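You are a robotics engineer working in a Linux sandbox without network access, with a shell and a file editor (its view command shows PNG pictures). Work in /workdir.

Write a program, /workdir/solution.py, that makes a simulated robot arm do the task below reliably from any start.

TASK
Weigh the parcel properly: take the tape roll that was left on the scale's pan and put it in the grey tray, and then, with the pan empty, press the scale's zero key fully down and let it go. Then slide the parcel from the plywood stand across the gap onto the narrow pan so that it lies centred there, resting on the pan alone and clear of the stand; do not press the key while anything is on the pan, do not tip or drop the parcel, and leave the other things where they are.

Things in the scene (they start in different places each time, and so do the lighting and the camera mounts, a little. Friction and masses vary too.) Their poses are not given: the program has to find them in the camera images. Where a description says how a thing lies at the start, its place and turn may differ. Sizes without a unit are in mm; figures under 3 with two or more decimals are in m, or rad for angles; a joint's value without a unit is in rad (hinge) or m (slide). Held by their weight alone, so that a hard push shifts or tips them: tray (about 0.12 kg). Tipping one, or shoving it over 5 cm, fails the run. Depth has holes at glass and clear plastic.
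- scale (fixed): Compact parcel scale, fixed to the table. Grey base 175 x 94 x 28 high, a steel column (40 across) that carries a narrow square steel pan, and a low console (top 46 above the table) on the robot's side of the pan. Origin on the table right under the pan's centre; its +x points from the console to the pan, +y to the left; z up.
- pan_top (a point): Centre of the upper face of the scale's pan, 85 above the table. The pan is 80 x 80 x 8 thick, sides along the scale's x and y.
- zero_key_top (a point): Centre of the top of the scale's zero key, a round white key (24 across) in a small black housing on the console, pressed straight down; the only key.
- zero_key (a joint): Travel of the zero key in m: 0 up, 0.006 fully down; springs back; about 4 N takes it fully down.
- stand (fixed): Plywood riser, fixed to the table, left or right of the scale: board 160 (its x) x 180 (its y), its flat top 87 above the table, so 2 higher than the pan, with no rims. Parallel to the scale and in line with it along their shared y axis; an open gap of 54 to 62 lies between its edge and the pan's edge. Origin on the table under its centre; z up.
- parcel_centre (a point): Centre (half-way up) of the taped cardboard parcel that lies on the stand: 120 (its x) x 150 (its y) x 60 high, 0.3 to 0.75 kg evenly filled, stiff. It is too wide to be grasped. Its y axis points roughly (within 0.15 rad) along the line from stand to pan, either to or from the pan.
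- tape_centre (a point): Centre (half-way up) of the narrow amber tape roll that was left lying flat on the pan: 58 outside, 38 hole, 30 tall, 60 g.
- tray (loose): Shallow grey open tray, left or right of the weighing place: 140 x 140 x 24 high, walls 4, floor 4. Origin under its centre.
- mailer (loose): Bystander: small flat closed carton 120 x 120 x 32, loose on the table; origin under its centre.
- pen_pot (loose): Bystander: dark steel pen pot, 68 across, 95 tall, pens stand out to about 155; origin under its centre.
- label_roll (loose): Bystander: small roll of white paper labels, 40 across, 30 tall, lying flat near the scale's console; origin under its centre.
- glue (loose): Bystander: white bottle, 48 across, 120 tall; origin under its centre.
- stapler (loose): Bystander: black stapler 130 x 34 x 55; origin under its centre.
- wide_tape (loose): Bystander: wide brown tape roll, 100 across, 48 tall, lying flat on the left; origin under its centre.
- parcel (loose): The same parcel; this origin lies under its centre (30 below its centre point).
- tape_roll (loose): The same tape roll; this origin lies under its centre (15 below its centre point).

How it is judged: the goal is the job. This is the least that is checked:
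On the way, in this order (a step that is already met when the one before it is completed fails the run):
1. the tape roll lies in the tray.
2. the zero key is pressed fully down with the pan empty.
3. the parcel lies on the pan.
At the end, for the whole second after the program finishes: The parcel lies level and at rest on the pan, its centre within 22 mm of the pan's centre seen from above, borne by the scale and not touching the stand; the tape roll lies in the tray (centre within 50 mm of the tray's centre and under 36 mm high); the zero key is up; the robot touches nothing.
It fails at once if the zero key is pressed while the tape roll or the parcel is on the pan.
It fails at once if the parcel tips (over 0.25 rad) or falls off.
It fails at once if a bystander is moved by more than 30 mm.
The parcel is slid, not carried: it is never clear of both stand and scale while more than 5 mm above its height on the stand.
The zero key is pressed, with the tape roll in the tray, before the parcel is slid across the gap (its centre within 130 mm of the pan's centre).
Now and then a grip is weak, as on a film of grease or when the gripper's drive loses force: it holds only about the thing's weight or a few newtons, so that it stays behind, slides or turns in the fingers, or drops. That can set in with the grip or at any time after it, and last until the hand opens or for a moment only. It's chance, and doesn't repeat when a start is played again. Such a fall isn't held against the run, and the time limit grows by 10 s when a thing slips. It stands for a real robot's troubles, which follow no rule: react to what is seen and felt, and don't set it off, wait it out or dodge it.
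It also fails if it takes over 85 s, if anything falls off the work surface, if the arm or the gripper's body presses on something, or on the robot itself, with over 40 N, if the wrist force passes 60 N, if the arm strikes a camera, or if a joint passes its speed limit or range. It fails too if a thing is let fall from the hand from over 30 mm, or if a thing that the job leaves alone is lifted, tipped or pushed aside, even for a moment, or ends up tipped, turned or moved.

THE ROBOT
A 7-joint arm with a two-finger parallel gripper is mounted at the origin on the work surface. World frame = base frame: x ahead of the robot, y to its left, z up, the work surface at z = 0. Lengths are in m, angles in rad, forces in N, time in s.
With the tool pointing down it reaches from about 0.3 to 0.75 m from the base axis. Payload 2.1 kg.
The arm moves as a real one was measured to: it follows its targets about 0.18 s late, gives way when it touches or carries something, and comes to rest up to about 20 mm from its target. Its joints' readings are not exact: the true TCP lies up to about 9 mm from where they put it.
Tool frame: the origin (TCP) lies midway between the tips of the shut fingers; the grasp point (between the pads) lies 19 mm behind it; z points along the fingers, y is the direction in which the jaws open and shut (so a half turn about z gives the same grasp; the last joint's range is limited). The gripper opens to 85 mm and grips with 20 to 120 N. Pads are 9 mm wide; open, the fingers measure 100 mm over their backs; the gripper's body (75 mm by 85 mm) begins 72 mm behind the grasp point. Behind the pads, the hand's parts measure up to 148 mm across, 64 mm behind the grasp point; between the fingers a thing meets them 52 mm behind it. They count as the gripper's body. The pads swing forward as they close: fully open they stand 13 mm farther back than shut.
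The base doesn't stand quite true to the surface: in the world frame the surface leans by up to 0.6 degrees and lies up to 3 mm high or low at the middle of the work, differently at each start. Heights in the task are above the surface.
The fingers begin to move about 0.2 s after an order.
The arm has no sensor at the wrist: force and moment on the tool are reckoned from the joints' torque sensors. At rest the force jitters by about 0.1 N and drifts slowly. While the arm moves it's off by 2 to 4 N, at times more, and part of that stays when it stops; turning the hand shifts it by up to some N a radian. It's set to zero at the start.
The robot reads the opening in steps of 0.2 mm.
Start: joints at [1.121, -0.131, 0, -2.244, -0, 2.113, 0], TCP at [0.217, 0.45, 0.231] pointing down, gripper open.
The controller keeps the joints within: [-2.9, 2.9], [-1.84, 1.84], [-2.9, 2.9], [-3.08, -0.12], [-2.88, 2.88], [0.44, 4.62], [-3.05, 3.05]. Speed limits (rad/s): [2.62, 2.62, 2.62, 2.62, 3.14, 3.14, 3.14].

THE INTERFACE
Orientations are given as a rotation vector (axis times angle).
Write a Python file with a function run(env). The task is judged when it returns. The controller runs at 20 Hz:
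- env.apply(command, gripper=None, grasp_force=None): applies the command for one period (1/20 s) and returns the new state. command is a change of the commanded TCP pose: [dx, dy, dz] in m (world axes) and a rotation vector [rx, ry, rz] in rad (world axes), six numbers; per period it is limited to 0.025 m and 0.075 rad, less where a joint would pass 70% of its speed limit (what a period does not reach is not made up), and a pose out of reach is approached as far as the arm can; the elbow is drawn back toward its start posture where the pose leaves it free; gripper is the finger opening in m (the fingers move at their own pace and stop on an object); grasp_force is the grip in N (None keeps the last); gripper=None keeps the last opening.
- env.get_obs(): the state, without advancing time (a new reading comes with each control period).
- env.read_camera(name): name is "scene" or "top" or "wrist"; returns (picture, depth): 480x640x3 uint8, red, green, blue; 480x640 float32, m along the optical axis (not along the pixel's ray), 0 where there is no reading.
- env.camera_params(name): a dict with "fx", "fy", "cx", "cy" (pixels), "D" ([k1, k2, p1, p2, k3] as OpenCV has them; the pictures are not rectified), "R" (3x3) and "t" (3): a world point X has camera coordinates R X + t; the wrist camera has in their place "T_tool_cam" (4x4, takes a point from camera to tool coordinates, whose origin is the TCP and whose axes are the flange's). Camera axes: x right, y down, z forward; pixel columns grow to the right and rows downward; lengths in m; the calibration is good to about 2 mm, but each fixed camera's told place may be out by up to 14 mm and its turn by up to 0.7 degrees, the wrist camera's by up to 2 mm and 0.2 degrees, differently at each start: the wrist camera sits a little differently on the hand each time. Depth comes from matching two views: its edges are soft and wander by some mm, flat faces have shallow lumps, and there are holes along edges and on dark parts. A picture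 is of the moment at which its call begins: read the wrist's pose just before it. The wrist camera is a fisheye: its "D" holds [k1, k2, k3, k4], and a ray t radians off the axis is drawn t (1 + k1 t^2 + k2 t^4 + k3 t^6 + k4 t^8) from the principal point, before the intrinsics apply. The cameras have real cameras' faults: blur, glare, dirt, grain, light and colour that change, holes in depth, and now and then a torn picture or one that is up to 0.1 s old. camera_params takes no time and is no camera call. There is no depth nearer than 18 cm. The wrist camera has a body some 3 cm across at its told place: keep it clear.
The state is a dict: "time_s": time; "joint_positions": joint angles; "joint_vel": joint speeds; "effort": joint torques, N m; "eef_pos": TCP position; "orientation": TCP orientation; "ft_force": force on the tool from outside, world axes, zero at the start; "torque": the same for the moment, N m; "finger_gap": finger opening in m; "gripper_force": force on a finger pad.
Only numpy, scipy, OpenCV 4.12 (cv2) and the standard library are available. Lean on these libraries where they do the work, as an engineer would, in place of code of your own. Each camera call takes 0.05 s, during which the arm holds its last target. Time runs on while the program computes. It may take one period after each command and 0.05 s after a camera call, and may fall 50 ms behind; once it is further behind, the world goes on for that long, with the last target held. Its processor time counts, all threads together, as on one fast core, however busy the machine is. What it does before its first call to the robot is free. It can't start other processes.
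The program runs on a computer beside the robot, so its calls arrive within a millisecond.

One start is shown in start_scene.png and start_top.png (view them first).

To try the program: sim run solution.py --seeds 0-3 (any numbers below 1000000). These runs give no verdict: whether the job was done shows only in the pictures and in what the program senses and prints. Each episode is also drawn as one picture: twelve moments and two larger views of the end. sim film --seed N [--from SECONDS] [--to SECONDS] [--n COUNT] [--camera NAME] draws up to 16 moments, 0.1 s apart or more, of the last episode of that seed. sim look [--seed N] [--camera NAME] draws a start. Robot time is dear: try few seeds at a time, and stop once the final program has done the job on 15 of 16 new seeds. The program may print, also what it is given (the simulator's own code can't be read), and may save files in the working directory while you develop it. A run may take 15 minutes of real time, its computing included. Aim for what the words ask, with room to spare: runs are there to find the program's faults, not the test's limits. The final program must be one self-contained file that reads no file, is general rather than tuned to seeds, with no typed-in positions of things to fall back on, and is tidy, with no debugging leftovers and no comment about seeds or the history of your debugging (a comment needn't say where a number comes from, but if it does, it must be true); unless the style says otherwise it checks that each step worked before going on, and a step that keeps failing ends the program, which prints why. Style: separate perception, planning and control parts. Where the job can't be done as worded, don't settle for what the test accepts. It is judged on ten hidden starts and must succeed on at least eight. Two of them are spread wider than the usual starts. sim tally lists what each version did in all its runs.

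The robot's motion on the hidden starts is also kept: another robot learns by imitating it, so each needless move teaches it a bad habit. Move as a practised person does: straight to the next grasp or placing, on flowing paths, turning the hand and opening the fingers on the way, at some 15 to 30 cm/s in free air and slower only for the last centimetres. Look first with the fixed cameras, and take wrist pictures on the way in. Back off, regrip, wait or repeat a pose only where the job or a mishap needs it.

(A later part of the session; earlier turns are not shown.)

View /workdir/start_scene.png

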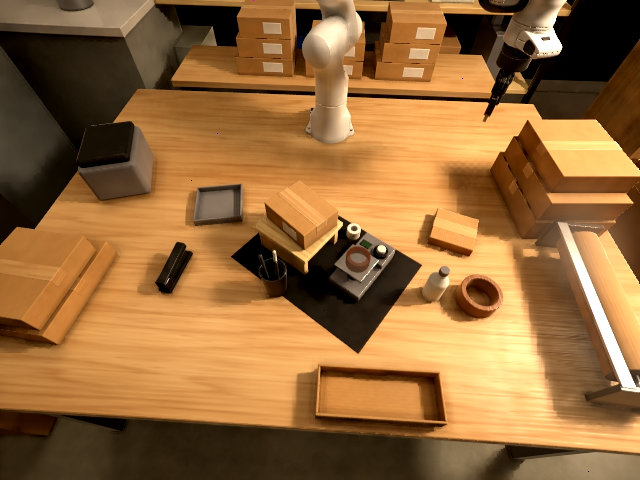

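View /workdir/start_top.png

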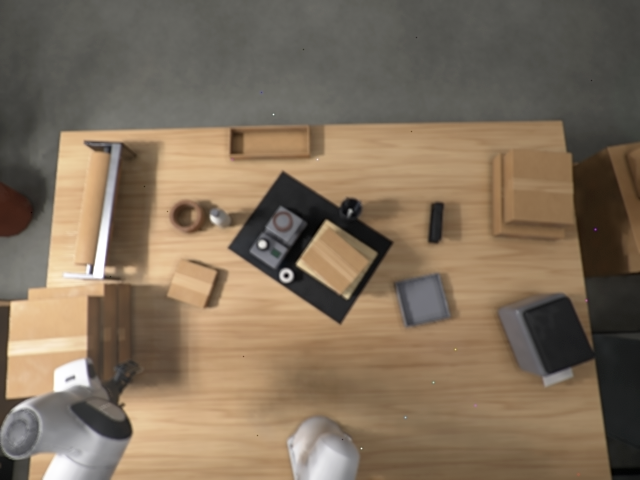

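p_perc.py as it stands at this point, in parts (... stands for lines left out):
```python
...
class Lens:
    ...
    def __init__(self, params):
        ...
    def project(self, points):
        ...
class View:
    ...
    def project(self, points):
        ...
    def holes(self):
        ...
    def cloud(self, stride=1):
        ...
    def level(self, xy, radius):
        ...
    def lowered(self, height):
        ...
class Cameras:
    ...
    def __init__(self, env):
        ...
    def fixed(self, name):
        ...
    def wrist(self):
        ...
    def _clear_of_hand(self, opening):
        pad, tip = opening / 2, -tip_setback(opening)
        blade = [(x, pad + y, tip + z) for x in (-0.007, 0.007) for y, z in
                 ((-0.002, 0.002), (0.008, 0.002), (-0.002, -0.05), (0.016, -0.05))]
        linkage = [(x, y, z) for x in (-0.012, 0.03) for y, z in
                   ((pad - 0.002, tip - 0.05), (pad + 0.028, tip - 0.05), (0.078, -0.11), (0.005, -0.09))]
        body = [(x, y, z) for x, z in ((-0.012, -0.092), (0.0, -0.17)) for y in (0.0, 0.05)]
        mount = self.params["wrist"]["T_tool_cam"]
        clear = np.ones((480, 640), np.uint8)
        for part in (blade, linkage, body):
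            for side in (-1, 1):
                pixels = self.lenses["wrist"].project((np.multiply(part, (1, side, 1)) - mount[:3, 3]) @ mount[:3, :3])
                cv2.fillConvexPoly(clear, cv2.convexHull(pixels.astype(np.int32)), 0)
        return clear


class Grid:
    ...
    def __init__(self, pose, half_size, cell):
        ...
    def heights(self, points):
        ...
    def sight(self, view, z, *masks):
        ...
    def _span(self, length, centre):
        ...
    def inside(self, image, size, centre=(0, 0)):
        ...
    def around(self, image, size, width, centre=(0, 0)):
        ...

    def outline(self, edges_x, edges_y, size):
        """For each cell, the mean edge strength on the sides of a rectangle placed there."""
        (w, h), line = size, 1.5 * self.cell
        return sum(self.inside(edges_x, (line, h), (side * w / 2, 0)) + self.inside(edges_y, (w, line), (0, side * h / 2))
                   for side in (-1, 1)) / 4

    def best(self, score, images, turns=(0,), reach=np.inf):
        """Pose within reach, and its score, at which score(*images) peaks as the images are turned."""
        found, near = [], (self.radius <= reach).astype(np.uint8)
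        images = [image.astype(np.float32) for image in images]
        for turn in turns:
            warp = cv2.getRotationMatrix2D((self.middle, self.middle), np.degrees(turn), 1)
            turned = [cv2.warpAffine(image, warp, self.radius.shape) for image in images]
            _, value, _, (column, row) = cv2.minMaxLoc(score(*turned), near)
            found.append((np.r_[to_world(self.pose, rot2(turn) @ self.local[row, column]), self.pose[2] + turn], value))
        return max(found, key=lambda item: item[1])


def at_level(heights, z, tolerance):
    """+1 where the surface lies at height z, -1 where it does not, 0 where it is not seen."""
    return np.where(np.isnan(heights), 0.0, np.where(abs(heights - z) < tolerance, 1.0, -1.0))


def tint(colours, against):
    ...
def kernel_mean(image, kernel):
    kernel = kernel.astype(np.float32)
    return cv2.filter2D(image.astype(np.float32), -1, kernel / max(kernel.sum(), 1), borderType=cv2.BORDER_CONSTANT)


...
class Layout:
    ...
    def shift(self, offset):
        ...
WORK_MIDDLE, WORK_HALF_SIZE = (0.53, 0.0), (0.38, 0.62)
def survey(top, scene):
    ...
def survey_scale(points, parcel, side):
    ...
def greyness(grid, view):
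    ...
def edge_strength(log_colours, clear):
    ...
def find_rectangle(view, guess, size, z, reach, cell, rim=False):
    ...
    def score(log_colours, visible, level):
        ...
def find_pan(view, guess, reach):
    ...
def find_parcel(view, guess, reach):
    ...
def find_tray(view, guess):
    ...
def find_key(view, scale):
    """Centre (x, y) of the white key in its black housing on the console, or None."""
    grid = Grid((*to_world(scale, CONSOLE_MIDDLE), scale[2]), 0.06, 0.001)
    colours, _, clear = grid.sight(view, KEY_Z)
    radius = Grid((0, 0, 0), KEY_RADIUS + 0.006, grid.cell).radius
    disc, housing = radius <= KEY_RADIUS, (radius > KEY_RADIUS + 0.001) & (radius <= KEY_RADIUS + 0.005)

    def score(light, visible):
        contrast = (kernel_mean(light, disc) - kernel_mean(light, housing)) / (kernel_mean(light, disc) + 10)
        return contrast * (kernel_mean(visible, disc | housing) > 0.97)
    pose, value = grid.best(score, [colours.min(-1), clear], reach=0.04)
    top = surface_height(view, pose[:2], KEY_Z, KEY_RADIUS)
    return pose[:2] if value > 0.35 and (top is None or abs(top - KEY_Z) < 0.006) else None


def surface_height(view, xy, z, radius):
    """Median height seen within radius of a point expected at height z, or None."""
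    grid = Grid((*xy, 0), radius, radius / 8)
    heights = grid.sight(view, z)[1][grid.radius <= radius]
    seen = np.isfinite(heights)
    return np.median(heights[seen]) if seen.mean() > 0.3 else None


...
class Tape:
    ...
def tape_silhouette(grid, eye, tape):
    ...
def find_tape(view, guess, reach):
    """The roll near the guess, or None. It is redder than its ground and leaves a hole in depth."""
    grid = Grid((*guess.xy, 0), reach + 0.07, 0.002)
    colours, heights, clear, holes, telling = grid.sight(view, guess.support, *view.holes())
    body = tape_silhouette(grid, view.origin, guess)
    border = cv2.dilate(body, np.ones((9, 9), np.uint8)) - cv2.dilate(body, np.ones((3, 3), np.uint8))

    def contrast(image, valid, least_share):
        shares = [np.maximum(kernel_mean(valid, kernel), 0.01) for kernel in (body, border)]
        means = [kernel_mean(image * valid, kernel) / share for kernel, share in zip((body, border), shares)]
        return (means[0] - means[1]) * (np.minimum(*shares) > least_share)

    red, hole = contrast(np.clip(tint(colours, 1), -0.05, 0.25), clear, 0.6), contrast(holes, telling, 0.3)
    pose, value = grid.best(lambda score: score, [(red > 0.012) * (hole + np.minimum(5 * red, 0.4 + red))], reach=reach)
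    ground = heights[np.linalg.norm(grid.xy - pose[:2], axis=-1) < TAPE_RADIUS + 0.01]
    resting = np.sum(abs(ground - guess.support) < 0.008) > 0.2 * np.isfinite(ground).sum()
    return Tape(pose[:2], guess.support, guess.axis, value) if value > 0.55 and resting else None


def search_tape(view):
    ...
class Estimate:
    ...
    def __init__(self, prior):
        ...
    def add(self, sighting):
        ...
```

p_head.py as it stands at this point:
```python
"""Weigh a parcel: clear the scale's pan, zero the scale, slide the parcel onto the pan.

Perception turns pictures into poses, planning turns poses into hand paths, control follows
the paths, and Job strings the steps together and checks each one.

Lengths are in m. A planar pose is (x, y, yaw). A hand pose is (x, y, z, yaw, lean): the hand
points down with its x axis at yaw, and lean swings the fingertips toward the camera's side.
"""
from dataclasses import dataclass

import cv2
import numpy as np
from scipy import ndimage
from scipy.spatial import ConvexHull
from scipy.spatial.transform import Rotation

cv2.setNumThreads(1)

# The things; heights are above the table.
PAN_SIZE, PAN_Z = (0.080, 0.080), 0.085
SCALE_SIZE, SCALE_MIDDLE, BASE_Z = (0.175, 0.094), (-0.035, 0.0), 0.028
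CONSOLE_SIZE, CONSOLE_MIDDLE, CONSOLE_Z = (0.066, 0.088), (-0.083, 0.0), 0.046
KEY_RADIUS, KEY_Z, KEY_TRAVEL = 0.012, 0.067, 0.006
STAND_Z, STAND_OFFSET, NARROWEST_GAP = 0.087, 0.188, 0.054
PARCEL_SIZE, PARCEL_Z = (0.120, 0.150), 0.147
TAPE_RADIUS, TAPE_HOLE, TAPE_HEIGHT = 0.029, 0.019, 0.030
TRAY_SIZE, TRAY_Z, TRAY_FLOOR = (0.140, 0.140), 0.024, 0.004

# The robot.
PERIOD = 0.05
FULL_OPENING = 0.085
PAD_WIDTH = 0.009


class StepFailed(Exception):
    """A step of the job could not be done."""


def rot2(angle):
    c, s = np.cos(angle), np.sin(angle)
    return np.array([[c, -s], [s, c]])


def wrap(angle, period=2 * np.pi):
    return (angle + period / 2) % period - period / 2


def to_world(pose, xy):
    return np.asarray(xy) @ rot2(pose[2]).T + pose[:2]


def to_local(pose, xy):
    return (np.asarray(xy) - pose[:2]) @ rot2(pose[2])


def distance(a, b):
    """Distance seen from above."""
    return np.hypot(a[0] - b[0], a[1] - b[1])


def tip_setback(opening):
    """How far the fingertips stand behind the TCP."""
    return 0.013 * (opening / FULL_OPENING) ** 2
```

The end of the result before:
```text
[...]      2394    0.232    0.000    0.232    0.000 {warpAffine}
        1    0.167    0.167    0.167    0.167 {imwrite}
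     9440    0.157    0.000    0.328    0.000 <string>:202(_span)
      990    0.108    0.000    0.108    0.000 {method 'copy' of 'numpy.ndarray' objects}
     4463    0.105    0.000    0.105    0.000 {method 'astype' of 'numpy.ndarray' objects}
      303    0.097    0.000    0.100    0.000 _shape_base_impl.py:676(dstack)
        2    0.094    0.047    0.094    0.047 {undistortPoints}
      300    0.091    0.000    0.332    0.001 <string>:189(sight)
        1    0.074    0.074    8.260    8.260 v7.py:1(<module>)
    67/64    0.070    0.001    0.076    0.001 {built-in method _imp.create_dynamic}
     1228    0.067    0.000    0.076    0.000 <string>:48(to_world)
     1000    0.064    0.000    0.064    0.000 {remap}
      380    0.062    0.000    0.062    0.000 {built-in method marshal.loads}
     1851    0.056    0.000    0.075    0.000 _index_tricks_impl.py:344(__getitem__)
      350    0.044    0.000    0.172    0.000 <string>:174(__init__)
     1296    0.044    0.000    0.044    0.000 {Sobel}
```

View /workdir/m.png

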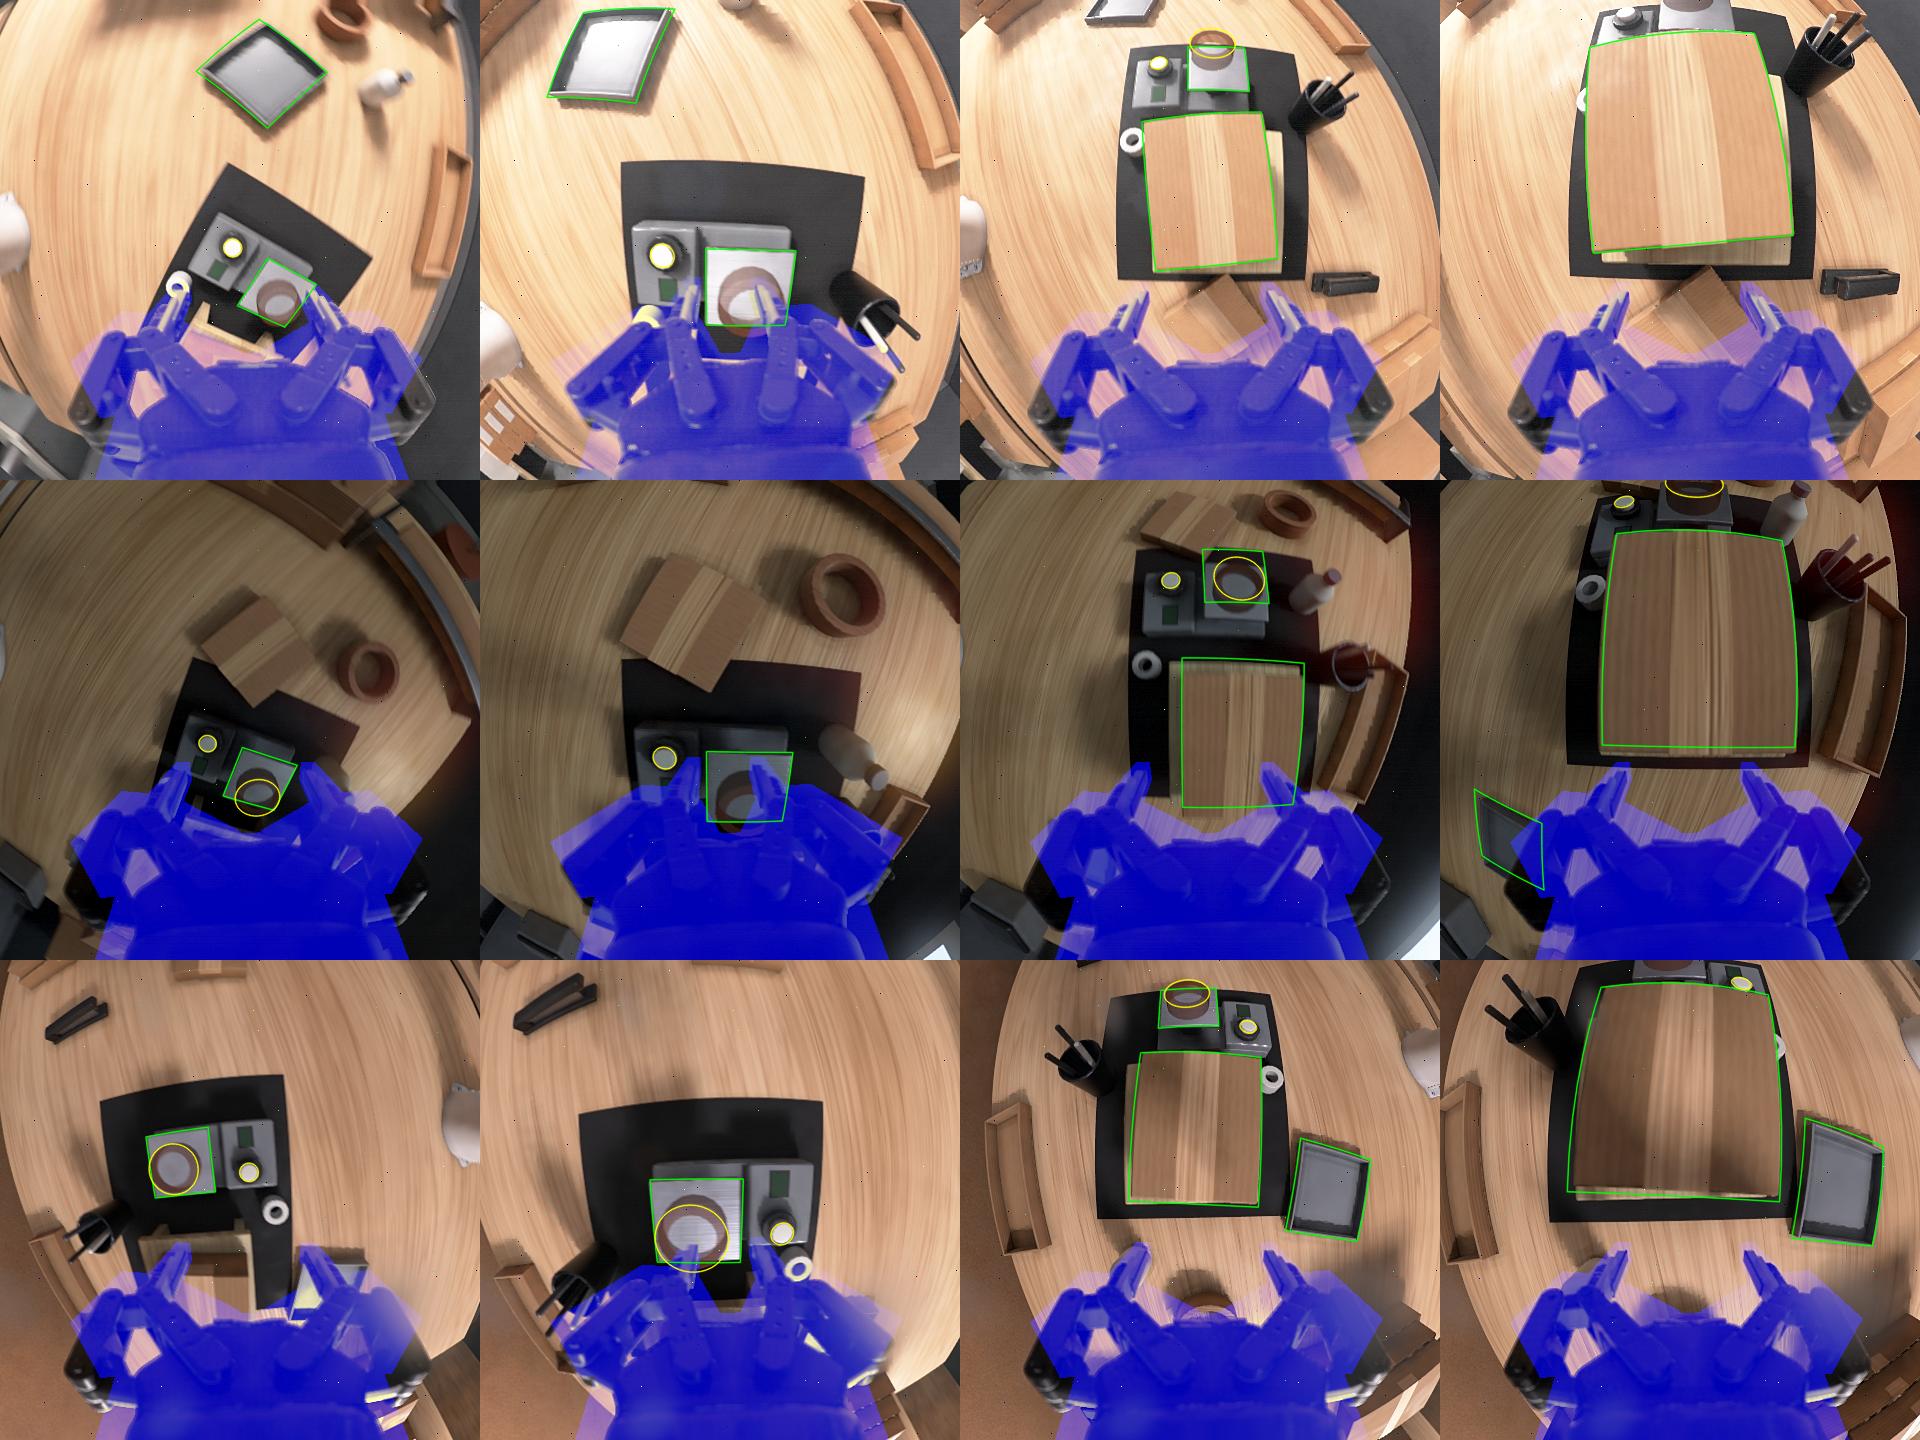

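```bash
cd /workdir; python3 - <<'E'
import cv2,numpy as np,time
from scipy import signal
a=np.random.rand(117,117).astype('f4');k=np.random.rand(47,47).astype('f4')
cv2.setNumThreads(1)
for n,f in dict(f2=lambda:cv2.filter2D(a,-1,k),mt=lambda:cv2.matchTemplate(cv2.copyMakeBorder(a,23,23,23,23,0),k,cv2.TM_CCORR),ff=lambda:signal.fftconvolve(a,k[::-1,::-1],'same')).items():
    f();t=time.time();[f() for _ in range(20)];print(n,(time.time()-t)*50)
s=open('p_perc.py').read()
s=s.replace('''    kernel = kernel.astype(np.float32)
    return cv2.filter2D(image.astype(np.float32), -1, kernel / max(kernel.sum(), 1), borderType=cv2.BORDER_CONSTANT)
''','''    """For each cell, the image's mean under the kernel placed there."""
    return signal.correlate(image.astype(np.float32), np.float32(kernel / kernel.sum()), "same", "fft")
''')
a=s.index("    def score(light, visible):"); b=s.index("def surface_height")
s=s[:a]+'''    white, black = (kernel_mean(colours.min(-1), kernel) for kernel in (disc, housing))
    pose, contrast = grid.peak((white - black) / (white + 10), reach=0.04)
    hidden = not clear[np.linalg.norm(grid.xy - pose[:2], axis=-1) < KEY_RADIUS + 0.003].all()
    top = surface_height(view, pose[:2], KEY_Z, KEY_RADIUS)
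    return None if hidden or contrast < 0.35 or (top is not None and abs(top - KEY_Z) > 0.006) else pose[:2]


'''+s[b:]
a=s.index("    def best(self"); b=s.index("def at_level")
s=s[:a]+'''    def peak(self, scores, reach, turn=0.0):
        """Pose and value of the highest score within reach of the middle, in a map turned by turn."""
        _, value, _, (column, row) = cv2.minMaxLoc(scores, (self.radius <= reach).astype(np.uint8))
        return np.r_[to_world(self.pose, rot2(turn) @ self.local[row, column]), self.pose[2] + turn], value

    def best(self, score, images, turns, reach=np.inf):
        """The highest peak of score(*images) as the images are turned."""
        found, images = [], [image.astype(np.float32) for image in images]
        for turn in turns:
            warp = cv2.getRotationMatrix2D((self.middle, self.middle), np.degrees(turn), 1)
            turned = [cv2.warpAffine(image, warp, self.radius.shape) for image in images]
            found.append(self.peak(score(*turned), reach, turn))
        return max(found, key=lambda item: item[1])


'''+s[b:]
s=s.replace("grid.best(lambda score: score, [(red > 0.012) * (hole + np.minimum(5 * red, 0.4 + red))], reach=reach)","grid.peak((red > 0.012) * (hole + np.minimum(5 * red, 0.4 + red)), reach)")
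s=s.replace("(pad + 0.028, tip - 0.05), (0.078, -0.11)","(pad + 0.028, tip - 0.05), (0.088, -0.125)")
open('p_perc.py','w').write(s)
E
sed -i 's/^from scipy import ndimage/from scipy import ndimage, signal/' p_head.py
cat > p_plan.py <<'E'
# ---------------------------------------------------------------------------------------------
# Planning
# ---------------------------------------------------------------------------------------------

TRAVEL_SPEED, ACCELERATION = 0.28, 0.7
TURN_LENGTH = 0.19  # path length that a radian of turn counts for
HEADROOM = 0.03
WRIST_RANGE = 2.7  # of the hand's yaw about the direction in which the arm reaches

# The hand as boxes about the TCP: least x, greatest x, half width along the jaws, height of the underside.
HAND_PARTS = np.array([(-0.006, 0.006, 0.050, 0.005),  # fingers
                       (-0.020, 0.020, 0.064, 0.055),  # links
                       (-0.020, 0.020, 0.074, 0.075),  # knuckles
                       (-0.038, 0.038, 0.043, 0.090),  # body
                       (-0.105, 0.000, 0.025, 0.150)])  # camera

PUSH_OPENING, PUSH_LEAN, PUSH_SPEED, PUSH_RUN_UP = 0.07, 0.3, 0.10, 0.018


class Path:
    """Hand poses along rounded waypoints, timed so that the hand starts and ends gently.

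    The last `slow_length` is taken at `slow_speed`. The end can be moved while under way.
    """

    def __init__(self, waypoints, speed=TRAVEL_SPEED, slow_speed=0.07, slow_length=0.0, rounding=0.02, steering=0.12):
        weights = np.array([1, 1, 1, TURN_LENGTH, TURN_LENGTH])
        waypoints = np.array(waypoints, float)
        marks = np.r_[0, np.cumsum(np.linalg.norm(np.diff(waypoints * weights, axis=0), axis=1) + 1e-6)]
        along, step = np.linspace(0, marks[-1], int(marks[-1] / 0.002) + 4, retstep=True)
        poses = np.column_stack([np.interp(along, marks, column) for column in waypoints.T])
        pad = len(poses) - 1
        poses = np.pad(poses, ((pad, pad), (0, 0)), "reflect", reflect_type="odd")
        self.poses = ndimage.gaussian_filter1d(poses, min(rounding / step, pad / 4), axis=0)[pad:-pad]

        steps = np.linalg.norm(np.diff(self.poses * weights, axis=0), axis=1) + 1e-9
        along = np.r_[0, np.cumsum(steps)]
        self.lefts = along[-1] - along
        bend = np.linalg.norm(np.gradient(np.gradient(self.poses[:, :3], along, axis=0), along, axis=0), axis=1)
        limits = np.minimum(np.where(self.lefts < slow_length, slow_speed, speed), np.sqrt(1.2 / (bend + 1e-6)))
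        limits[[0, -1]] = 0
        speeds = np.sqrt(np.min(limits ** 2 + 2 * ACCELERATION * abs(along[:, None] - along), axis=1))
        self.times = np.r_[0, np.cumsum(2 * steps / (speeds[1:] + speeds[:-1]))]
        self.clock, self.steering = 0.0, steering
        self.shift, self.wanted_shift = np.zeros(5), np.zeros(5)

    @property
    def left(self):
        return np.interp(self.clock, self.times, self.lefts)

    @property
    def gone(self):
        return self.lefts[0] - self.left

    @property
    def goal(self):
        return self.poses[-1] + self.wanted_shift

    @property
    def done(self):
        return self.clock >= self.times[-1] and np.linalg.norm((self.wanted_shift - self.shift)[:3]) < 0.001

    def aim(self, goal):
        self.wanted_shift = goal - self.poses[-1]

    def advance(self, dt):
        """The pose dt later; the pace drops while a large change of aim is still being taken up."""
        behind = self.wanted_shift - self.shift
        size = np.linalg.norm(behind[:3]) + 1e-9
        self.shift += behind * min(dt / 0.2, self.steering * dt / size)
        self.clock += dt * (0.4 if size > 0.005 + 0.25 * max(self.left - 0.04, 0) else 1)
        return np.array([np.interp(self.clock, self.times, column) for column in self.poses.T]) + self.shift


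def route(start, goal, obstacles, table, rise, drop, hanging=0.0):
    """Waypoints: up by `rise`, straight over whatever is in the way, and down by `drop` to the goal."""
    shares = np.linspace(0, 1, 40)
    line = start + shares[:, None] * (goal - start)
    near = obstacles[np.linalg.norm(obstacles[:, :2] - line[20, :2], axis=1) < distance(start, goal) / 2 + 0.13]
    gaps = spatial.distance.cdist(line[:, :2], near[:, :2])
    floor = np.zeros(len(line))
    for least_x, _, half_width, underside in HAND_PARTS:
        tops = np.max(np.where(gaps < np.hypot(least_x, half_width) + 0.015, near[:, 2], 0), axis=1, initial=0)
        floor = np.maximum(floor, table + tops + HEADROOM - underside + hanging)
    floor[[0, -1]] = np.maximum(floor[[0, -1]], (start[2] + rise, goal[2] + drop))
    corners = spatial.ConvexHull(np.r_[np.c_[shares, floor], [(0, -1), (1, -1)]]).vertices
    line[:, 2] = floor
    return [start, *line[np.sort(corners[corners < len(line)])], goal]


def roomiest_yaw(position, obstacles, yaws, preferred):
    """Of the yaws the wrist can reach, the one nearest the preferred that leaves the hand room."""
    near = obstacles[(np.linalg.norm(obstacles[:, :2] - position[:2], axis=1) < 0.14) & (obstacles[:, 2] > position[2])]

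    def cost(yaw):
        x, y = to_local((*position[:2], yaw), near[:, :2]).T
        crowding = 0.0
        for least_x, greatest_x, half_width, underside in HAND_PARTS:
            outside = [np.maximum(least_x - x, x - greatest_x), abs(y) - half_width, position[2] + underside - near[:, 2]]
            room = np.min(np.max(outside, axis=0), initial=0.02)
            crowding += 0.02 - room
        return 150 * crowding + abs(yaw - preferred)
    reach_direction = np.arctan2(position[1], position[0])
    return min((yaw for yaw in yaws if abs(yaw - reach_direction) <= WRIST_RANGE), key=cost)


def any_yaw(preferred):
    return preferred + np.arange(-21, 22) * 0.15


def grasp_pose(tape, table, yaw):
    """The pads take the roll across its middle, with their tips clear of what it rests on."""
    return np.array([*tape.xy, table + tape.support + (0.003 if tape.axis is None else 0.014), yaw, 0.0])


def push_pose(parcel, side, table, height, run_up=0.0):
    """Hand pose with both fingertips at the parcel's far end, `height` above the stand.

    The hand leans back so that only its tips touch; its camera looks down on the parcel.
    """
    setback = tip_setback(PUSH_OPENING)
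    behind = PARCEL_SIZE[1] / 2 + run_up + PAD_WIDTH / 2 * np.cos(PUSH_LEAN) - setback * np.sin(PUSH_LEAN)
    return np.array([*to_world(parcel, (0, side * behind)), table + STAND_Z + height - setback * np.cos(PUSH_LEAN),
                     parcel[2] + side * np.pi / 2, PUSH_LEAN])


START_HEIGHT, END_HEIGHT = 0.016, 0.012


def push_path(start, parcel, pan, side, stand_table, pan_table):
    """One stroke that squares the parcel up on the stand and slides it to the pan's centre.

    The tips stay low and sink a little, so that they hold the tail down while the nose crosses the gap.
    """
    waypoints = [start]
    for share in np.linspace(0, 1, 9):
        early = min(share / 0.6, 1)
        pose = parcel + (pan - parcel) * (share, share, early)
        table = np.interp(distance(pose, pan) + PARCEL_SIZE[1] / 2,
                          (0, STAND_OFFSET + PARCEL_SIZE[1] / 2), (pan_table, stand_table))
        waypoints.append(push_pose(pose, side, table, START_HEIGHT + early * (END_HEIGHT - START_HEIGHT)))
    return Path(waypoints, PUSH_SPEED, slow_speed=0.05, slow_length=0.02, rounding=0.008, steering=0.02)


E
cat > p_ctrl.py <<'E'
# ---------------------------------------------------------------------------------------------
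# Control
# ---------------------------------------------------------------------------------------------

def orientation(pose):
    return Rotation.from_euler("ZYX", (pose[3], pose[4], np.pi))


def limited(vector, length):
    return vector * min(1.0, length / (np.linalg.norm(vector) + 1e-12))


class Arm:
    """Follows paths, and trims out the steady error that the arm leaves between target and pose."""

    LAG, TRIM_GAIN = 0.2, 2.5

    def __init__(self, env):
        self.env = env
        self.state = env.get_obs()
        self.sent_position, self.sent_turn = self.state["eef_pos"].copy(), Rotation.from_rotvec(self.state["orientation"])
        self.target = np.r_[self.sent_position, self.sent_turn.as_euler("ZYX")[:2]]
        self.history = deque([(self.time, self.target)], maxlen=12)
        self.forces = deque([self.state["ft_force"]], maxlen=4)
        self.position_trim, self.turn_trim = np.zeros(3), np.zeros(3)
        self.opening, self.grip = FULL_OPENING, 40.0
        self.tare = np.zeros(3)

    @property
    def time(self):
        return self.env.get_obs()["time_s"]

    @property
    def pose(self):
        """The measured hand pose."""
        yaw, lean, _ = Rotation.from_rotvec(self.state["orientation"]).as_euler("ZYX")
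        return np.r_[self.state["eef_pos"], self.target[3] + wrap(yaw - self.target[3]), lean]

    @property
    def gap(self):
        return self.state["finger_gap"]

    @property
    def force(self):
        """Force on the tool since it was last zeroed."""
        return self.state["ft_force"] - self.tare

    def zero_force(self):
        self.tare = np.mean(self.forces, axis=0)

    def _target_at(self, time):
        times, targets = zip(*self.history)
        return np.array([np.interp(time, times, column) for column in np.transpose(targets)])

    def step(self, target, trim=True):
        """Command one period."""
        self.target = target
        self.history.append((self.time, target))
        if trim:
            self._trim()
        move = limited(target[:3] + self.position_trim - self.sent_position, 0.0245)
        wanted_turn = Rotation.from_rotvec(self.turn_trim) * orientation(target)
        turn = limited((wanted_turn * self.sent_turn.inv()).as_rotvec(), 0.074)
        self.sent_position, self.sent_turn = self.sent_position + move, Rotation.from_rotvec(turn) * self.sent_turn
        self.state = self.env.apply(np.r_[move, turn], gripper=self.opening, grasp_force=self.grip)
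        self.forces.append(self.state["ft_force"])

    def _trim(self):
        """Integrate the error against the target of one lag ago, less so the faster the arm moves."""
        now = self.state["time_s"]
        due = self._target_at(now - self.LAG)
        rate = (self._target_at(now) - self._target_at(now - 2 * self.LAG)) / (2 * self.LAG)
        turning = np.linalg.norm(rate[3:]) / 0.25
        gains = self.TRIM_GAIN * PERIOD / (1 + (rate[:3] / 0.06) ** 2 + (np.linalg.norm(rate[:3]) / 0.2) ** 2)
        self.position_trim = limited(self.position_trim + gains * (due[:3] - self.state["eef_pos"]), 0.03)
        error = (orientation(due) * Rotation.from_rotvec(self.state["orientation"]).inv()).as_rotvec()
        self.turn_trim = limited(self.turn_trim + 0.5 * self.TRIM_GAIN * PERIOD / (1 + turning ** 2) * error, 0.06)

    def follow(self, path, touch_length=0.0):
        """Step along the path, yielding after each period. Over the last `touch_length` the arm may give way."""
        last = self.time - PERIOD
        while not path.done:
            now = self.time
            self.step(path.advance(min(now - last, 2 * PERIOD)), trim=path.left >= touch_length)
            last = now
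            yield

    def move(self, path):
        for _ in self.follow(path):
            pass

    def hold(self, until, timeout, trim=True):
        """Keep the target until the condition is met; False if time runs out first."""
        end = self.time + timeout
        while not until():
            if self.time >= end:
                return False
            self.step(self.target, trim)
        return True

    def arrived(self, tolerance):
        return np.linalg.norm(self.target[:3] - self.state["eef_pos"]) < tolerance

    def give_way(self):
        """Stop pressing: take where the hand is as the target."""
        self.target = np.r_[self.state["eef_pos"], self.target[3:]]
        self.history = deque([(self.time, self.target)], maxlen=12)


E
cat > p_job.py <<'E'
# ---------------------------------------------------------------------------------------------
# The job
# ---------------------------------------------------------------------------------------------

PICTURE_INTERVAL = 0.2
TOUCH_FORCE, KEY_FORCE, JAM_FORCE = 7.0, 9.0, 22.0
PLACE_TOLERANCE = 0.012


class Job:
    """The steps in their order, each checked before the next begins."""

    def __init__(self, env):
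        self.cameras = Cameras(env)
        self.arm = Arm(env)
        self.layout = self.survey()
        self.side = np.sign(to_local(self.layout.scale, self.layout.parcel[:2])[1])  # of the stand
        self.push_yaw = self.layout.scale[2] + self.side * np.pi / 2
        self.pan, self.key = Estimate(self.layout.scale.copy()), Estimate(None)
        self.pan_table = Estimate(0.0)
        self.last_picture = -np.inf

    def run(self):
        self.zero_scale(self.clear_pan())
        self.slide_parcel()

    # Looking

    def survey(self):
        for _ in range(4):
            layout = survey(self.cameras.fixed("top"), self.cameras.fixed("scene"))
            if layout:
                return layout
        raise StepFailed("the fixed cameras do not show the scale, the parcel and the tray")

    def glance(self, xy):
        """A wrist view levelled on the table around xy; None if the last one is still fresh."""
        if self.arm.time - self.last_picture < PICTURE_INTERVAL - 0.01:
            return None
        self.last_picture = self.arm.time
        return self.cameras.wrist().level(xy, 0.28)

    def sight_scale(self, view):
        """Refine the pan's pose, and move the rough layout along with it."""
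        self.pan_table.add(view.table)
        self.pan.add(find_pan(view, self.pan.value, 0.04 if len(self.pan.sightings) < 3 else 0.02))
        self.layout.shift(self.pan.value[:2] - self.layout.scale[:2])

    def route_to(self, goal, rise, drop, hanging=0.0):
        return route(self.arm.target, goal, self.layout.obstacles, self.pan_table.value, rise, drop, hanging)

    # Step 1: the tape roll goes into the tray

    def clear_pan(self):
        """Returns the path to the key, on which the hand is under way by the time the roll is checked."""
        tape, obstacles, rise = Tape(self.pan.value[:2], PAN_Z), self.layout.obstacles, 0.0
        yaw = np.clip(self.push_yaw, self.arm.target[3] - 1.8, self.arm.target[3] + 1.8)
        for _ in range(5):
            if self.pick_up(tape, yaw, obstacles, rise) and self.put_in_tray():
                path = self.path_to_key()
                if self.see_tape_in_tray(path):
                    return path
            tape, obstacles = self.find_lost_tape()
            if self.in_tray(tape):
                return self.path_to_key()
            yaw = self.arm.target[3]
        raise StepFailed("the tape roll could not be brought into the tray")

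    def pick_up(self, tape, yaw, obstacles, rise):
        arm = self.arm
        on_pan = abs(tape.support - PAN_Z) < 0.005 and distance(tape.xy, self.pan.value) < PAN_SIZE[0] / 2
        place, table = Estimate(tape.xy), Estimate(self.pan_table.value)
        yaws = any_yaw(yaw) if tape.axis is None else tape.axis + np.arange(-4, 4) * np.pi / 2
        around = obstacles[np.linalg.norm(obstacles[:, :2] - tape.xy, axis=1) > TAPE_RADIUS + 0.002]
        if not on_pan or tape.axis is not None:
            yaw = roomiest_yaw(grasp_pose(tape, 0, 0)[:3], around, yaws, yaw)
        path = Path(self.route_to(grasp_pose(tape, table.value, yaw), rise, drop=0.08), slow_length=0.035)
        arm.opening = FULL_OPENING
        for _ in arm.follow(path):
            if path.left > 0.035:
                arm.zero_force()
            elif arm.force[2] > TOUCH_FORCE:
                arm.give_way()
                break
            view = self.glance(place.value) if 0.025 < path.left < 0.26 else None
            if view:
                table.add(view.table)
                if on_pan and len(self.pan.sightings) < 3:
                    self.sight_scale(view)
                seen = find_tape(view, replace(tape, xy=place.value), 0.045 if len(place.sightings) < 2 else 0.025)
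                place.add(seen and seen.xy)
                path.aim(grasp_pose(replace(tape, xy=place.value), table.value, yaw))
            if path.left < 0.04 and not (place.sightings or tape.score):
                self.lost_at = place.value
                return False
        arm.hold(lambda: arm.arrived(0.005), 0.6)
        self.lost_at = place.value
        if arm.pose[2] - path.goal[2] > 0.018:
            return False
        self.grip_height = arm.target[2] - table.value - tape.support
        arm.opening = 0.0
        arm.hold(lambda: arm.state["gripper_force"] > 0.5 * arm.grip or not self.holding(), 1.2)
        return self.holding()

    def holding(self):
        return self.arm.gap > 0.6 * TAPE_HEIGHT

    def put_in_tray(self):
        arm = self.arm
        tray, table = Estimate(self.layout.tray), Estimate(self.pan_table.value)

        def release_pose(yaw):
            return np.array([*tray.value[:2], table.value + TRAY_FLOOR + self.grip_height - 0.001, yaw, 0.0])
        yaw = (arm.target[3] + self.push_yaw) / 2
        yaw = roomiest_yaw(release_pose(0)[:3] + (0, 0, TRAY_Z), self.layout.obstacles, any_yaw(yaw), yaw)
        path = Path(self.route_to(release_pose(yaw), rise=0.04, drop=0.07, hanging=0.015), slow_speed=0.06, slow_length=0.025)
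        for _ in arm.follow(path, touch_length=0.015):
            if not self.holding():
                print("The tape roll slipped from the fingers.")
                return False
            if arm.gap > 0.9 * 2 * TAPE_RADIUS or path.gone < 0.01:
                self.lost_at = arm.pose[:2]
            if path.left > 0.025:
                arm.zero_force()
            elif arm.force[2] > TOUCH_FORCE:
                arm.give_way()
                break
            view = self.glance(tray.value[:2]) if 0.04 < path.left < 0.25 else None
            if view:
                table.add(view.table)
                tray.add(find_tray(view, self.layout.tray))
                path.aim(release_pose(yaw))
        arm.hold(lambda: arm.arrived(0.003) or arm.force[2] > TOUCH_FORCE / 2, 0.4, trim=False)
        self.layout.tray = tray.value.copy()
        width = arm.gap
        arm.opening = min(width + 0.02, FULL_OPENING)
        arm.hold(lambda: arm.gap > min(width + 0.006, FULL_OPENING - 0.002), 1.0, trim=False)
        return True

    def in_tray(self, tape):
        return tape is not None and tape.support < 0.012 and distance(tape.xy, self.layout.tray) < 0.044

    def see_tape_in_tray(self, path):
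        """Look back at the roll while the hand leaves the tray."""
        released = Tape(self.arm.pose[:2], TRAY_FLOOR)
        for _ in self.arm.follow(path):
            view = self.glance(released.xy) if path.gone > 0.04 else None
            if view and self.in_tray(find_tape(view, released, 0.03)):
                return True
            if path.gone > 0.16:
                break
        return False

    def find_lost_tape(self):
        """Look down on where the roll was last held, then more widely. Returns it and the points around it."""
        arm = self.arm
        arm.opening = FULL_OPENING
        middle = (self.pan.value[:2] + self.layout.tray[:2]) / 2
        for xy, z in ((self.lost_at, 0.20), (self.lost_at, 0.32), (middle, 0.32), (self.pan.value[:2], 0.25)):
            yaw = roomiest_yaw((*xy, z), self.layout.obstacles, any_yaw(arm.target[3]), arm.target[3])
            goal = np.array([*to_world((*xy, yaw), (0.04, 0)), z, yaw, 0.0])
            arm.move(Path(self.route_to(goal, rise=0.04 * (arm.target[2] < 0.15), drop=0.0)))
            arm.hold(lambda: arm.arrived(0.005) and arm.gap > 0.08, 1.0)
            for _ in range(2):
                view = self.cameras.wrist().level(xy, 0.28)
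                tape = view and search_tape(view)
                if tape:
                    return tape, view.cloud(3)
        raise StepFailed("the tape roll is nowhere to be seen")

    # Step 2: the zero key

    def key_pose(self):
        """Shut fingertips aimed through the key, or at the console until the key has been seen."""
        xy = to_world(self.pan.value, CONSOLE_MIDDLE) if self.key.value is None else self.key.value
        return np.array([*xy, self.pan_table.value + KEY_Z - 0.025, self.push_yaw, 0.0])

    def path_to_key(self):
        waypoints = self.route_to(self.key_pose(), rise=0.07 * (self.arm.target[2] < 0.1), drop=0.135)
        return Path(waypoints, slow_speed=0.035, slow_length=0.033)

    def zero_scale(self, path):
        for _ in range(3):
            if self.press_key(path):
                return
            path = self.path_to_key()
        raise StepFailed("the zero key was not felt to go fully down")

    def press_key(self, path):
        arm = self.arm
        pan_empty = False
        for _ in arm.follow(path, touch_length=0.028):
            if arm.pose[2] > TRAY_Z + 2 * TAPE_RADIUS:
                arm.opening = 0.0
            if path.left > 0.033:
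                arm.zero_force()
            elif arm.force[2] > KEY_FORCE:
                break
            view = self.glance(self.pan.value[:2]) if 0.05 < path.left < 0.28 else None
            if view:
                self.sight_scale(view)
                self.key.add(find_key(view, self.pan.value))
                top = surface_height(view, self.pan.value[:2], PAN_Z, 0.03)
                pan_empty |= top is not None and abs(top - PAN_Z) < 0.005
                path.aim(self.key_pose())
            if path.left < 0.05 and (self.key.value is None or not pan_empty):
                return False
        pressed = arm.hold(lambda: arm.force[2] > KEY_FORCE, 0.4, trim=False)
        arm.give_way()
        sunk = self.pan_table.value + KEY_Z - arm.pose[2]
        return pressed and abs(sunk - KEY_TRAVEL) < 0.004 and distance(arm.pose, self.key.value) < 0.7 * KEY_RADIUS

    # Step 3: the parcel goes onto the pan

    def slide_parcel(self):
        parcel = self.layout.parcel
        for _ in range(3):
            parcel, table = self.get_behind(parcel)
            parcel = self.back_off_and_look(self.push(parcel, table))
            if self.on_pan(parcel):
                return
            across, along = to_local(self.pan.value, parcel[:2]) * (1, self.side)
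            if along < 2 * abs(across):
                break
        raise StepFailed(f"the parcel lies {1000 * distance(parcel, self.pan.value):.0f} mm off the pan's centre")

    def get_behind(self, guess):
        """Pass over the parcel and come down behind it. Returns its pose and the table's height there."""
        arm = self.arm
        parcel, table = Estimate(guess), Estimate(self.pan_table.value)

        def goal():
            return push_pose(parcel.value, self.side, table.value, START_HEIGHT, PUSH_RUN_UP)
        path = Path(self.route_to(goal(), rise=0.0, drop=0.09), slow_speed=0.10, slow_length=0.06)
        for _ in arm.follow(path):
            if arm.pose[2] > self.pan_table.value + PAN_Z + 0.02:
                arm.opening = PUSH_OPENING
            view = self.glance(goal()[:2]) if 0.015 < path.left < 0.17 else None
            if view:
                table.add(view.table)
                parcel.add(find_parcel(view, parcel.value, 0.03))
                path.aim(goal())
            if path.left < 0.05 and not parcel.sightings:
                raise StepFailed("the wrist camera does not find the parcel")
        return parcel.value, table.value

    def push(self, parcel, table):
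        """Slide the parcel, steering by where it is seen to sit at the fingers. Returns where it should be."""
        arm, pan = self.arm, self.pan.value
        path = push_path(arm.target, parcel, pan, self.side, table, self.pan_table.value)
        end = path.goal
        seat = Estimate(to_local(end[[0, 1, 3]], pan[:2]))  # the parcel's centre in the hand's frame

        def expected():
            hand = arm.pose[[0, 1, 3]]
            return np.r_[to_world(hand, seat.value), hand[2] - self.side * np.pi / 2]
        arm.zero_force()
        for _ in arm.follow(path):
            if np.linalg.norm(arm.force) > JAM_FORCE:
                print("The parcel caught on something.")
                arm.give_way()
                return expected()
            view = self.glance(arm.pose[:2]) if path.gone > PUSH_RUN_UP + 0.04 and path.left > 0.02 else None
            seen = view and find_parcel(view, expected(), 0.016)
            if seen is not None:
                seat.add(to_local(arm.pose[[0, 1, 3]], seen[:2]))
                if len(seat.sightings) > 2:
                    path.aim(np.r_[pan[:2] - rot2(end[3]) @ seat.value, end[2:]])
        arm.hold(lambda: arm.arrived(0.002), 0.5)
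        return expected()

    def back_off_and_look(self, guess):
        """Draw the fingers back and up, clear of the parcel, and measure where it lies."""
        arm = self.arm
        back = arm.target + (*(rot2(arm.target[3]) @ (0.02, 0)), 0.002, 0, 0)
        arm.move(Path([arm.target, back, back + (0, 0, 0.09, 0, 0)], speed=0.2, rounding=0.008))
        arm.hold(lambda: arm.arrived(0.008), 0.5)
        parcel, top = Estimate(None), Estimate(None)
        for _ in range(3):
            view = self.cameras.wrist().level(guess[:2], 0.28)
            parcel.add(view and find_parcel(view, guess, 0.03))
            top.add(view and surface_height(view, guess[:2], PARCEL_Z, 0.04))
        if parcel.value is None or (top.value is not None and abs(top.value - PARCEL_Z) > 0.008):
            raise StepFailed("the parcel is not seen lying level after the push")
        return parcel.value

    def on_pan(self, parcel):
        """Centred on the pan, with every corner short of the stand."""
        corners = to_world(parcel, np.array([(-1, -1), (-1, 1), (1, -1), (1, 1)]) * PARCEL_SIZE / 2)
        tail = np.max(self.side * to_local(self.pan.value, corners)[:, 1])
        return distance(parcel, self.pan.value) < PLACE_TOLERANCE and tail < PAN_SIZE[1] / 2 + NARROWEST_GAP - 0.005


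def run(env):
    try:
        Job(env).run()
        print("Done: the tape roll is in the tray, the scale is zeroed and the parcel is on the pan.")
    except StepFailed as failure:
        print(f"Stopped: {failure}.")
E
sed -i 's/^from scipy import ndimage, signal/from scipy import ndimage, signal, spatial/; /ConvexHull/d; s/^from dataclasses import dataclass/from collections import deque\nfrom dataclasses import dataclass, replace/' p_head.py
cat > p_dev.py <<'E'

# ---- development wrapper
import pickle, os, time as _time, traceback
_run=run
LOG=dict(steps=[],pics=[],ev=[])
np.set_printoptions(suppress=True,precision=4,linewidth=200)
class Proxy:
    def __init__(s,e): s.e=e; s.job=None
    def __getattr__(s,n): return getattr(s.e,n)
    def apply(s,c,gripper=None,grasp_force=None):
        j=ENV.job
        gripper=FAULT(s,j,gripper)
        st=s.e.apply(c,gripper=gripper,grasp_force=grasp_force)
        LOG['steps'].append((st,j.arm.target.copy(),j.arm.position_trim.copy(),gripper,PH[-1])); return st
    def read_camera(s,n):
        o=s.e.get_obs(); r=s.e.read_camera(n); LOG['pics'].append((n,o,r,PH[-1])); return r
PH=['start']
def FAULT(s,j,g): return g
def _wrapm(n):
    f=getattr(Job,n)
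    def g(self,*a,**k):
        ENV.job=self; PH.append(n); t=ENV.get_obs()['time_s']
        r=f(self,*a,**k); PH.pop()
        print('%5.2f-%5.2f'%(t,ENV.get_obs()['time_s']),n,r[0] if n=='find_lost_tape' else r, ('sunk %.4f off %.4f'%(self.pan_table.value+KEY_Z-self.arm.pose[2],distance(self.arm.pose,self.key.value))) if n=='press_key' and self.key.value is not None else '', ('rel',to_local(self.pan.value,r[:2])*1e3,round(r[2]-self.pan.value[2],3)) if n=='back_off_and_look' else '')
        return r
    setattr(Job,n,g)
for n in 'pick_up put_in_tray see_tape_in_tray find_lost_tape press_key get_behind push back_off_and_look'.split(): _wrapm(n)
def _wrapf(n):
    f=globals()[n]
    def g(*a):
        r=f(*a); LOG['ev'].append((len(LOG['pics'])-1,n,a[0].table,dict(vars(r)) if isinstance(r,Tape) else r)); return r
    globals()[n]=g
for n in 'find_pan find_key find_tape find_tray find_parcel'.split(): _wrapf(n)
def run(env):
    global ENV
    ENV=Proxy(env)
    try: _run(ENV)
    except Exception: print(traceback.format_exc())
    LOG['params']={n:env.camera_params(n) for n in ('top','scene','wrist')}
    j=ENV.job
    if j: LOG['layout']=dict(vars(j.layout)); LOG['pan']=j.pan.value
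    name='logs/l%d.pkl'%(abs(LOG['params']['top']['t']@(1e6,1e5,1e4))%10000); print(name)
    pickle.dump(LOG,open(name,'wb'))
E
cat > build.sh <<'E'
cat p_head.py p_perc.py p_plan.py p_ctrl.py p_job.py > solution.py; cat solution.py p_dev.py > dev.py
E
mkdir -p logs; sh build.sh; OMP_NUM_THREADS=1 python3 v7.py | sed -n '5,12p;28,30p'; sim run dev.py --seeds 0
```

```text
f2 3.932821750640869
mt 0.2984762191772461
ff 0.34569501876831055
e591 4 0.0083 pan [ 0.586 -0.03  -0.417] key [0.518 0.026] tape (array([ 0.585, -0.035]), 1.13) par None [0, 1, 15, 4, 6, 1, 14]
e591 5 0.0080 pan [ 0.585 -0.03  -0.433] key [0.518 0.026] tape (array([ 0.583, -0.035]), 0.89) par None [0, 1, 15, 5, 6, 1, 14]
e591 6 0.0080 pan [ 0.585 -0.03  -0.433] key [0.518 0.026] tape (array([ 0.585, -0.035]), 1.06) par None [0, 1, 15, 4, 8, 1, 15]
e591 7 0.0080 pan [ 0.586 -0.028 -0.433] key [0.519 0.027] tape (array([ 0.583, -0.033]), 1.13) par None [0, 1, 15, 4, 6, 1, 14]
e591 8 0.0082 pan [ 0.587 -0.028 -0.4  ] key [0.519 0.029] tape None par None [0, 1, 15, 4, 6, 1, 15]
e591 9 0.0085 pan [ 0.587 -0.026 -0.4  ] key None tape (array([ 0.587, -0.007]), 1.07) par None [0, 1, 15, 4, 6, 1, 14]
e591 10 0.0086 pan [ 0.587 -0.028 -0.4  ] key [0.518 0.028] tape (array([ 0.587, -0.007]), 1.01) par None [0, 1, 15, 5, 6, 1, 15]
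e591 11 0.0051 pan [ 0.583 -0.031 -0.433] key [0.514 0.023] tape (array([ 0.581, -0.007]), 1.09) par None [0, 1, 14, 4, 6, 2, 14]
e616 10 0.0056 pan [0.632 0.225 0.36 ] key None tape (array([0.634, 0.216]), 1.12) par None [0, 1, 14, 4, 6, 1, 1]
e616 11 0.0015 pan [0.628 0.224 0.36 ] key [0.543 0.211] tape (array([0.63 , 0.214]), 0.91) par None [0, 1, 14, 4, 6, 1, 1]
e616 12 0.0009 pan [0.626 0.231 0.377] key [0.548 0.203] tape (array([0.632, 0.214]), 0.72) par [0.69  0.047 0.333] [0, 1, 14, 4, 6, 27, 1]
seed 0: stopped at 19.67 s: the program stopped with an error, or used up its computing time (19.67 s, 0.27 s of it while the program computed)
  peaks (forces smoothed over 0.04 s; joint_speed as a share of its limit): {'wrist_N': 13.12, 'joint_speed': 0.33}
  printed:
    Traceback (most recent call last):
      File "/workdir/dev.py", line 1051, in run
        pickle.dump(LOG,open(name,'wb'))
        ~~~~~~~~~~~^^^^^^^^^^^^^^^^^^^^^
    OSError: [Errno 27] File too large
     0.37- 4.47 pick_up True  
     4.47- 7.62 put_in_tray True  
     7.62- 8.02 see_tape_in_tray True  
     8.02-10.87 press_key False sunk 0.0074 off 0.0104 
    10.87-13.07 press_key True sunk 0.0075 off 0.0035 
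    13.07-15.52 get_behind (array([ 0.4919, -0.1895, -0.317 ]), np.float64(0.004023390133134588))  
    15.52-18.42 push [ 0.5862 -0.0255 -0.421 ]  
    18.42-19.67 back_off_and_look [ 0.5836 -0.0266 -0.388 ]  ('rel', array([-1.9966,  0.2953]), np.float64(0.032))
    Done: the tape roll is in the tray, the scale is zeroed and the parcel is on the pan.
    logs/l300.pkl
seed 0 drawn, picture: /workdir/pics/film_20_0.png
1 run
```

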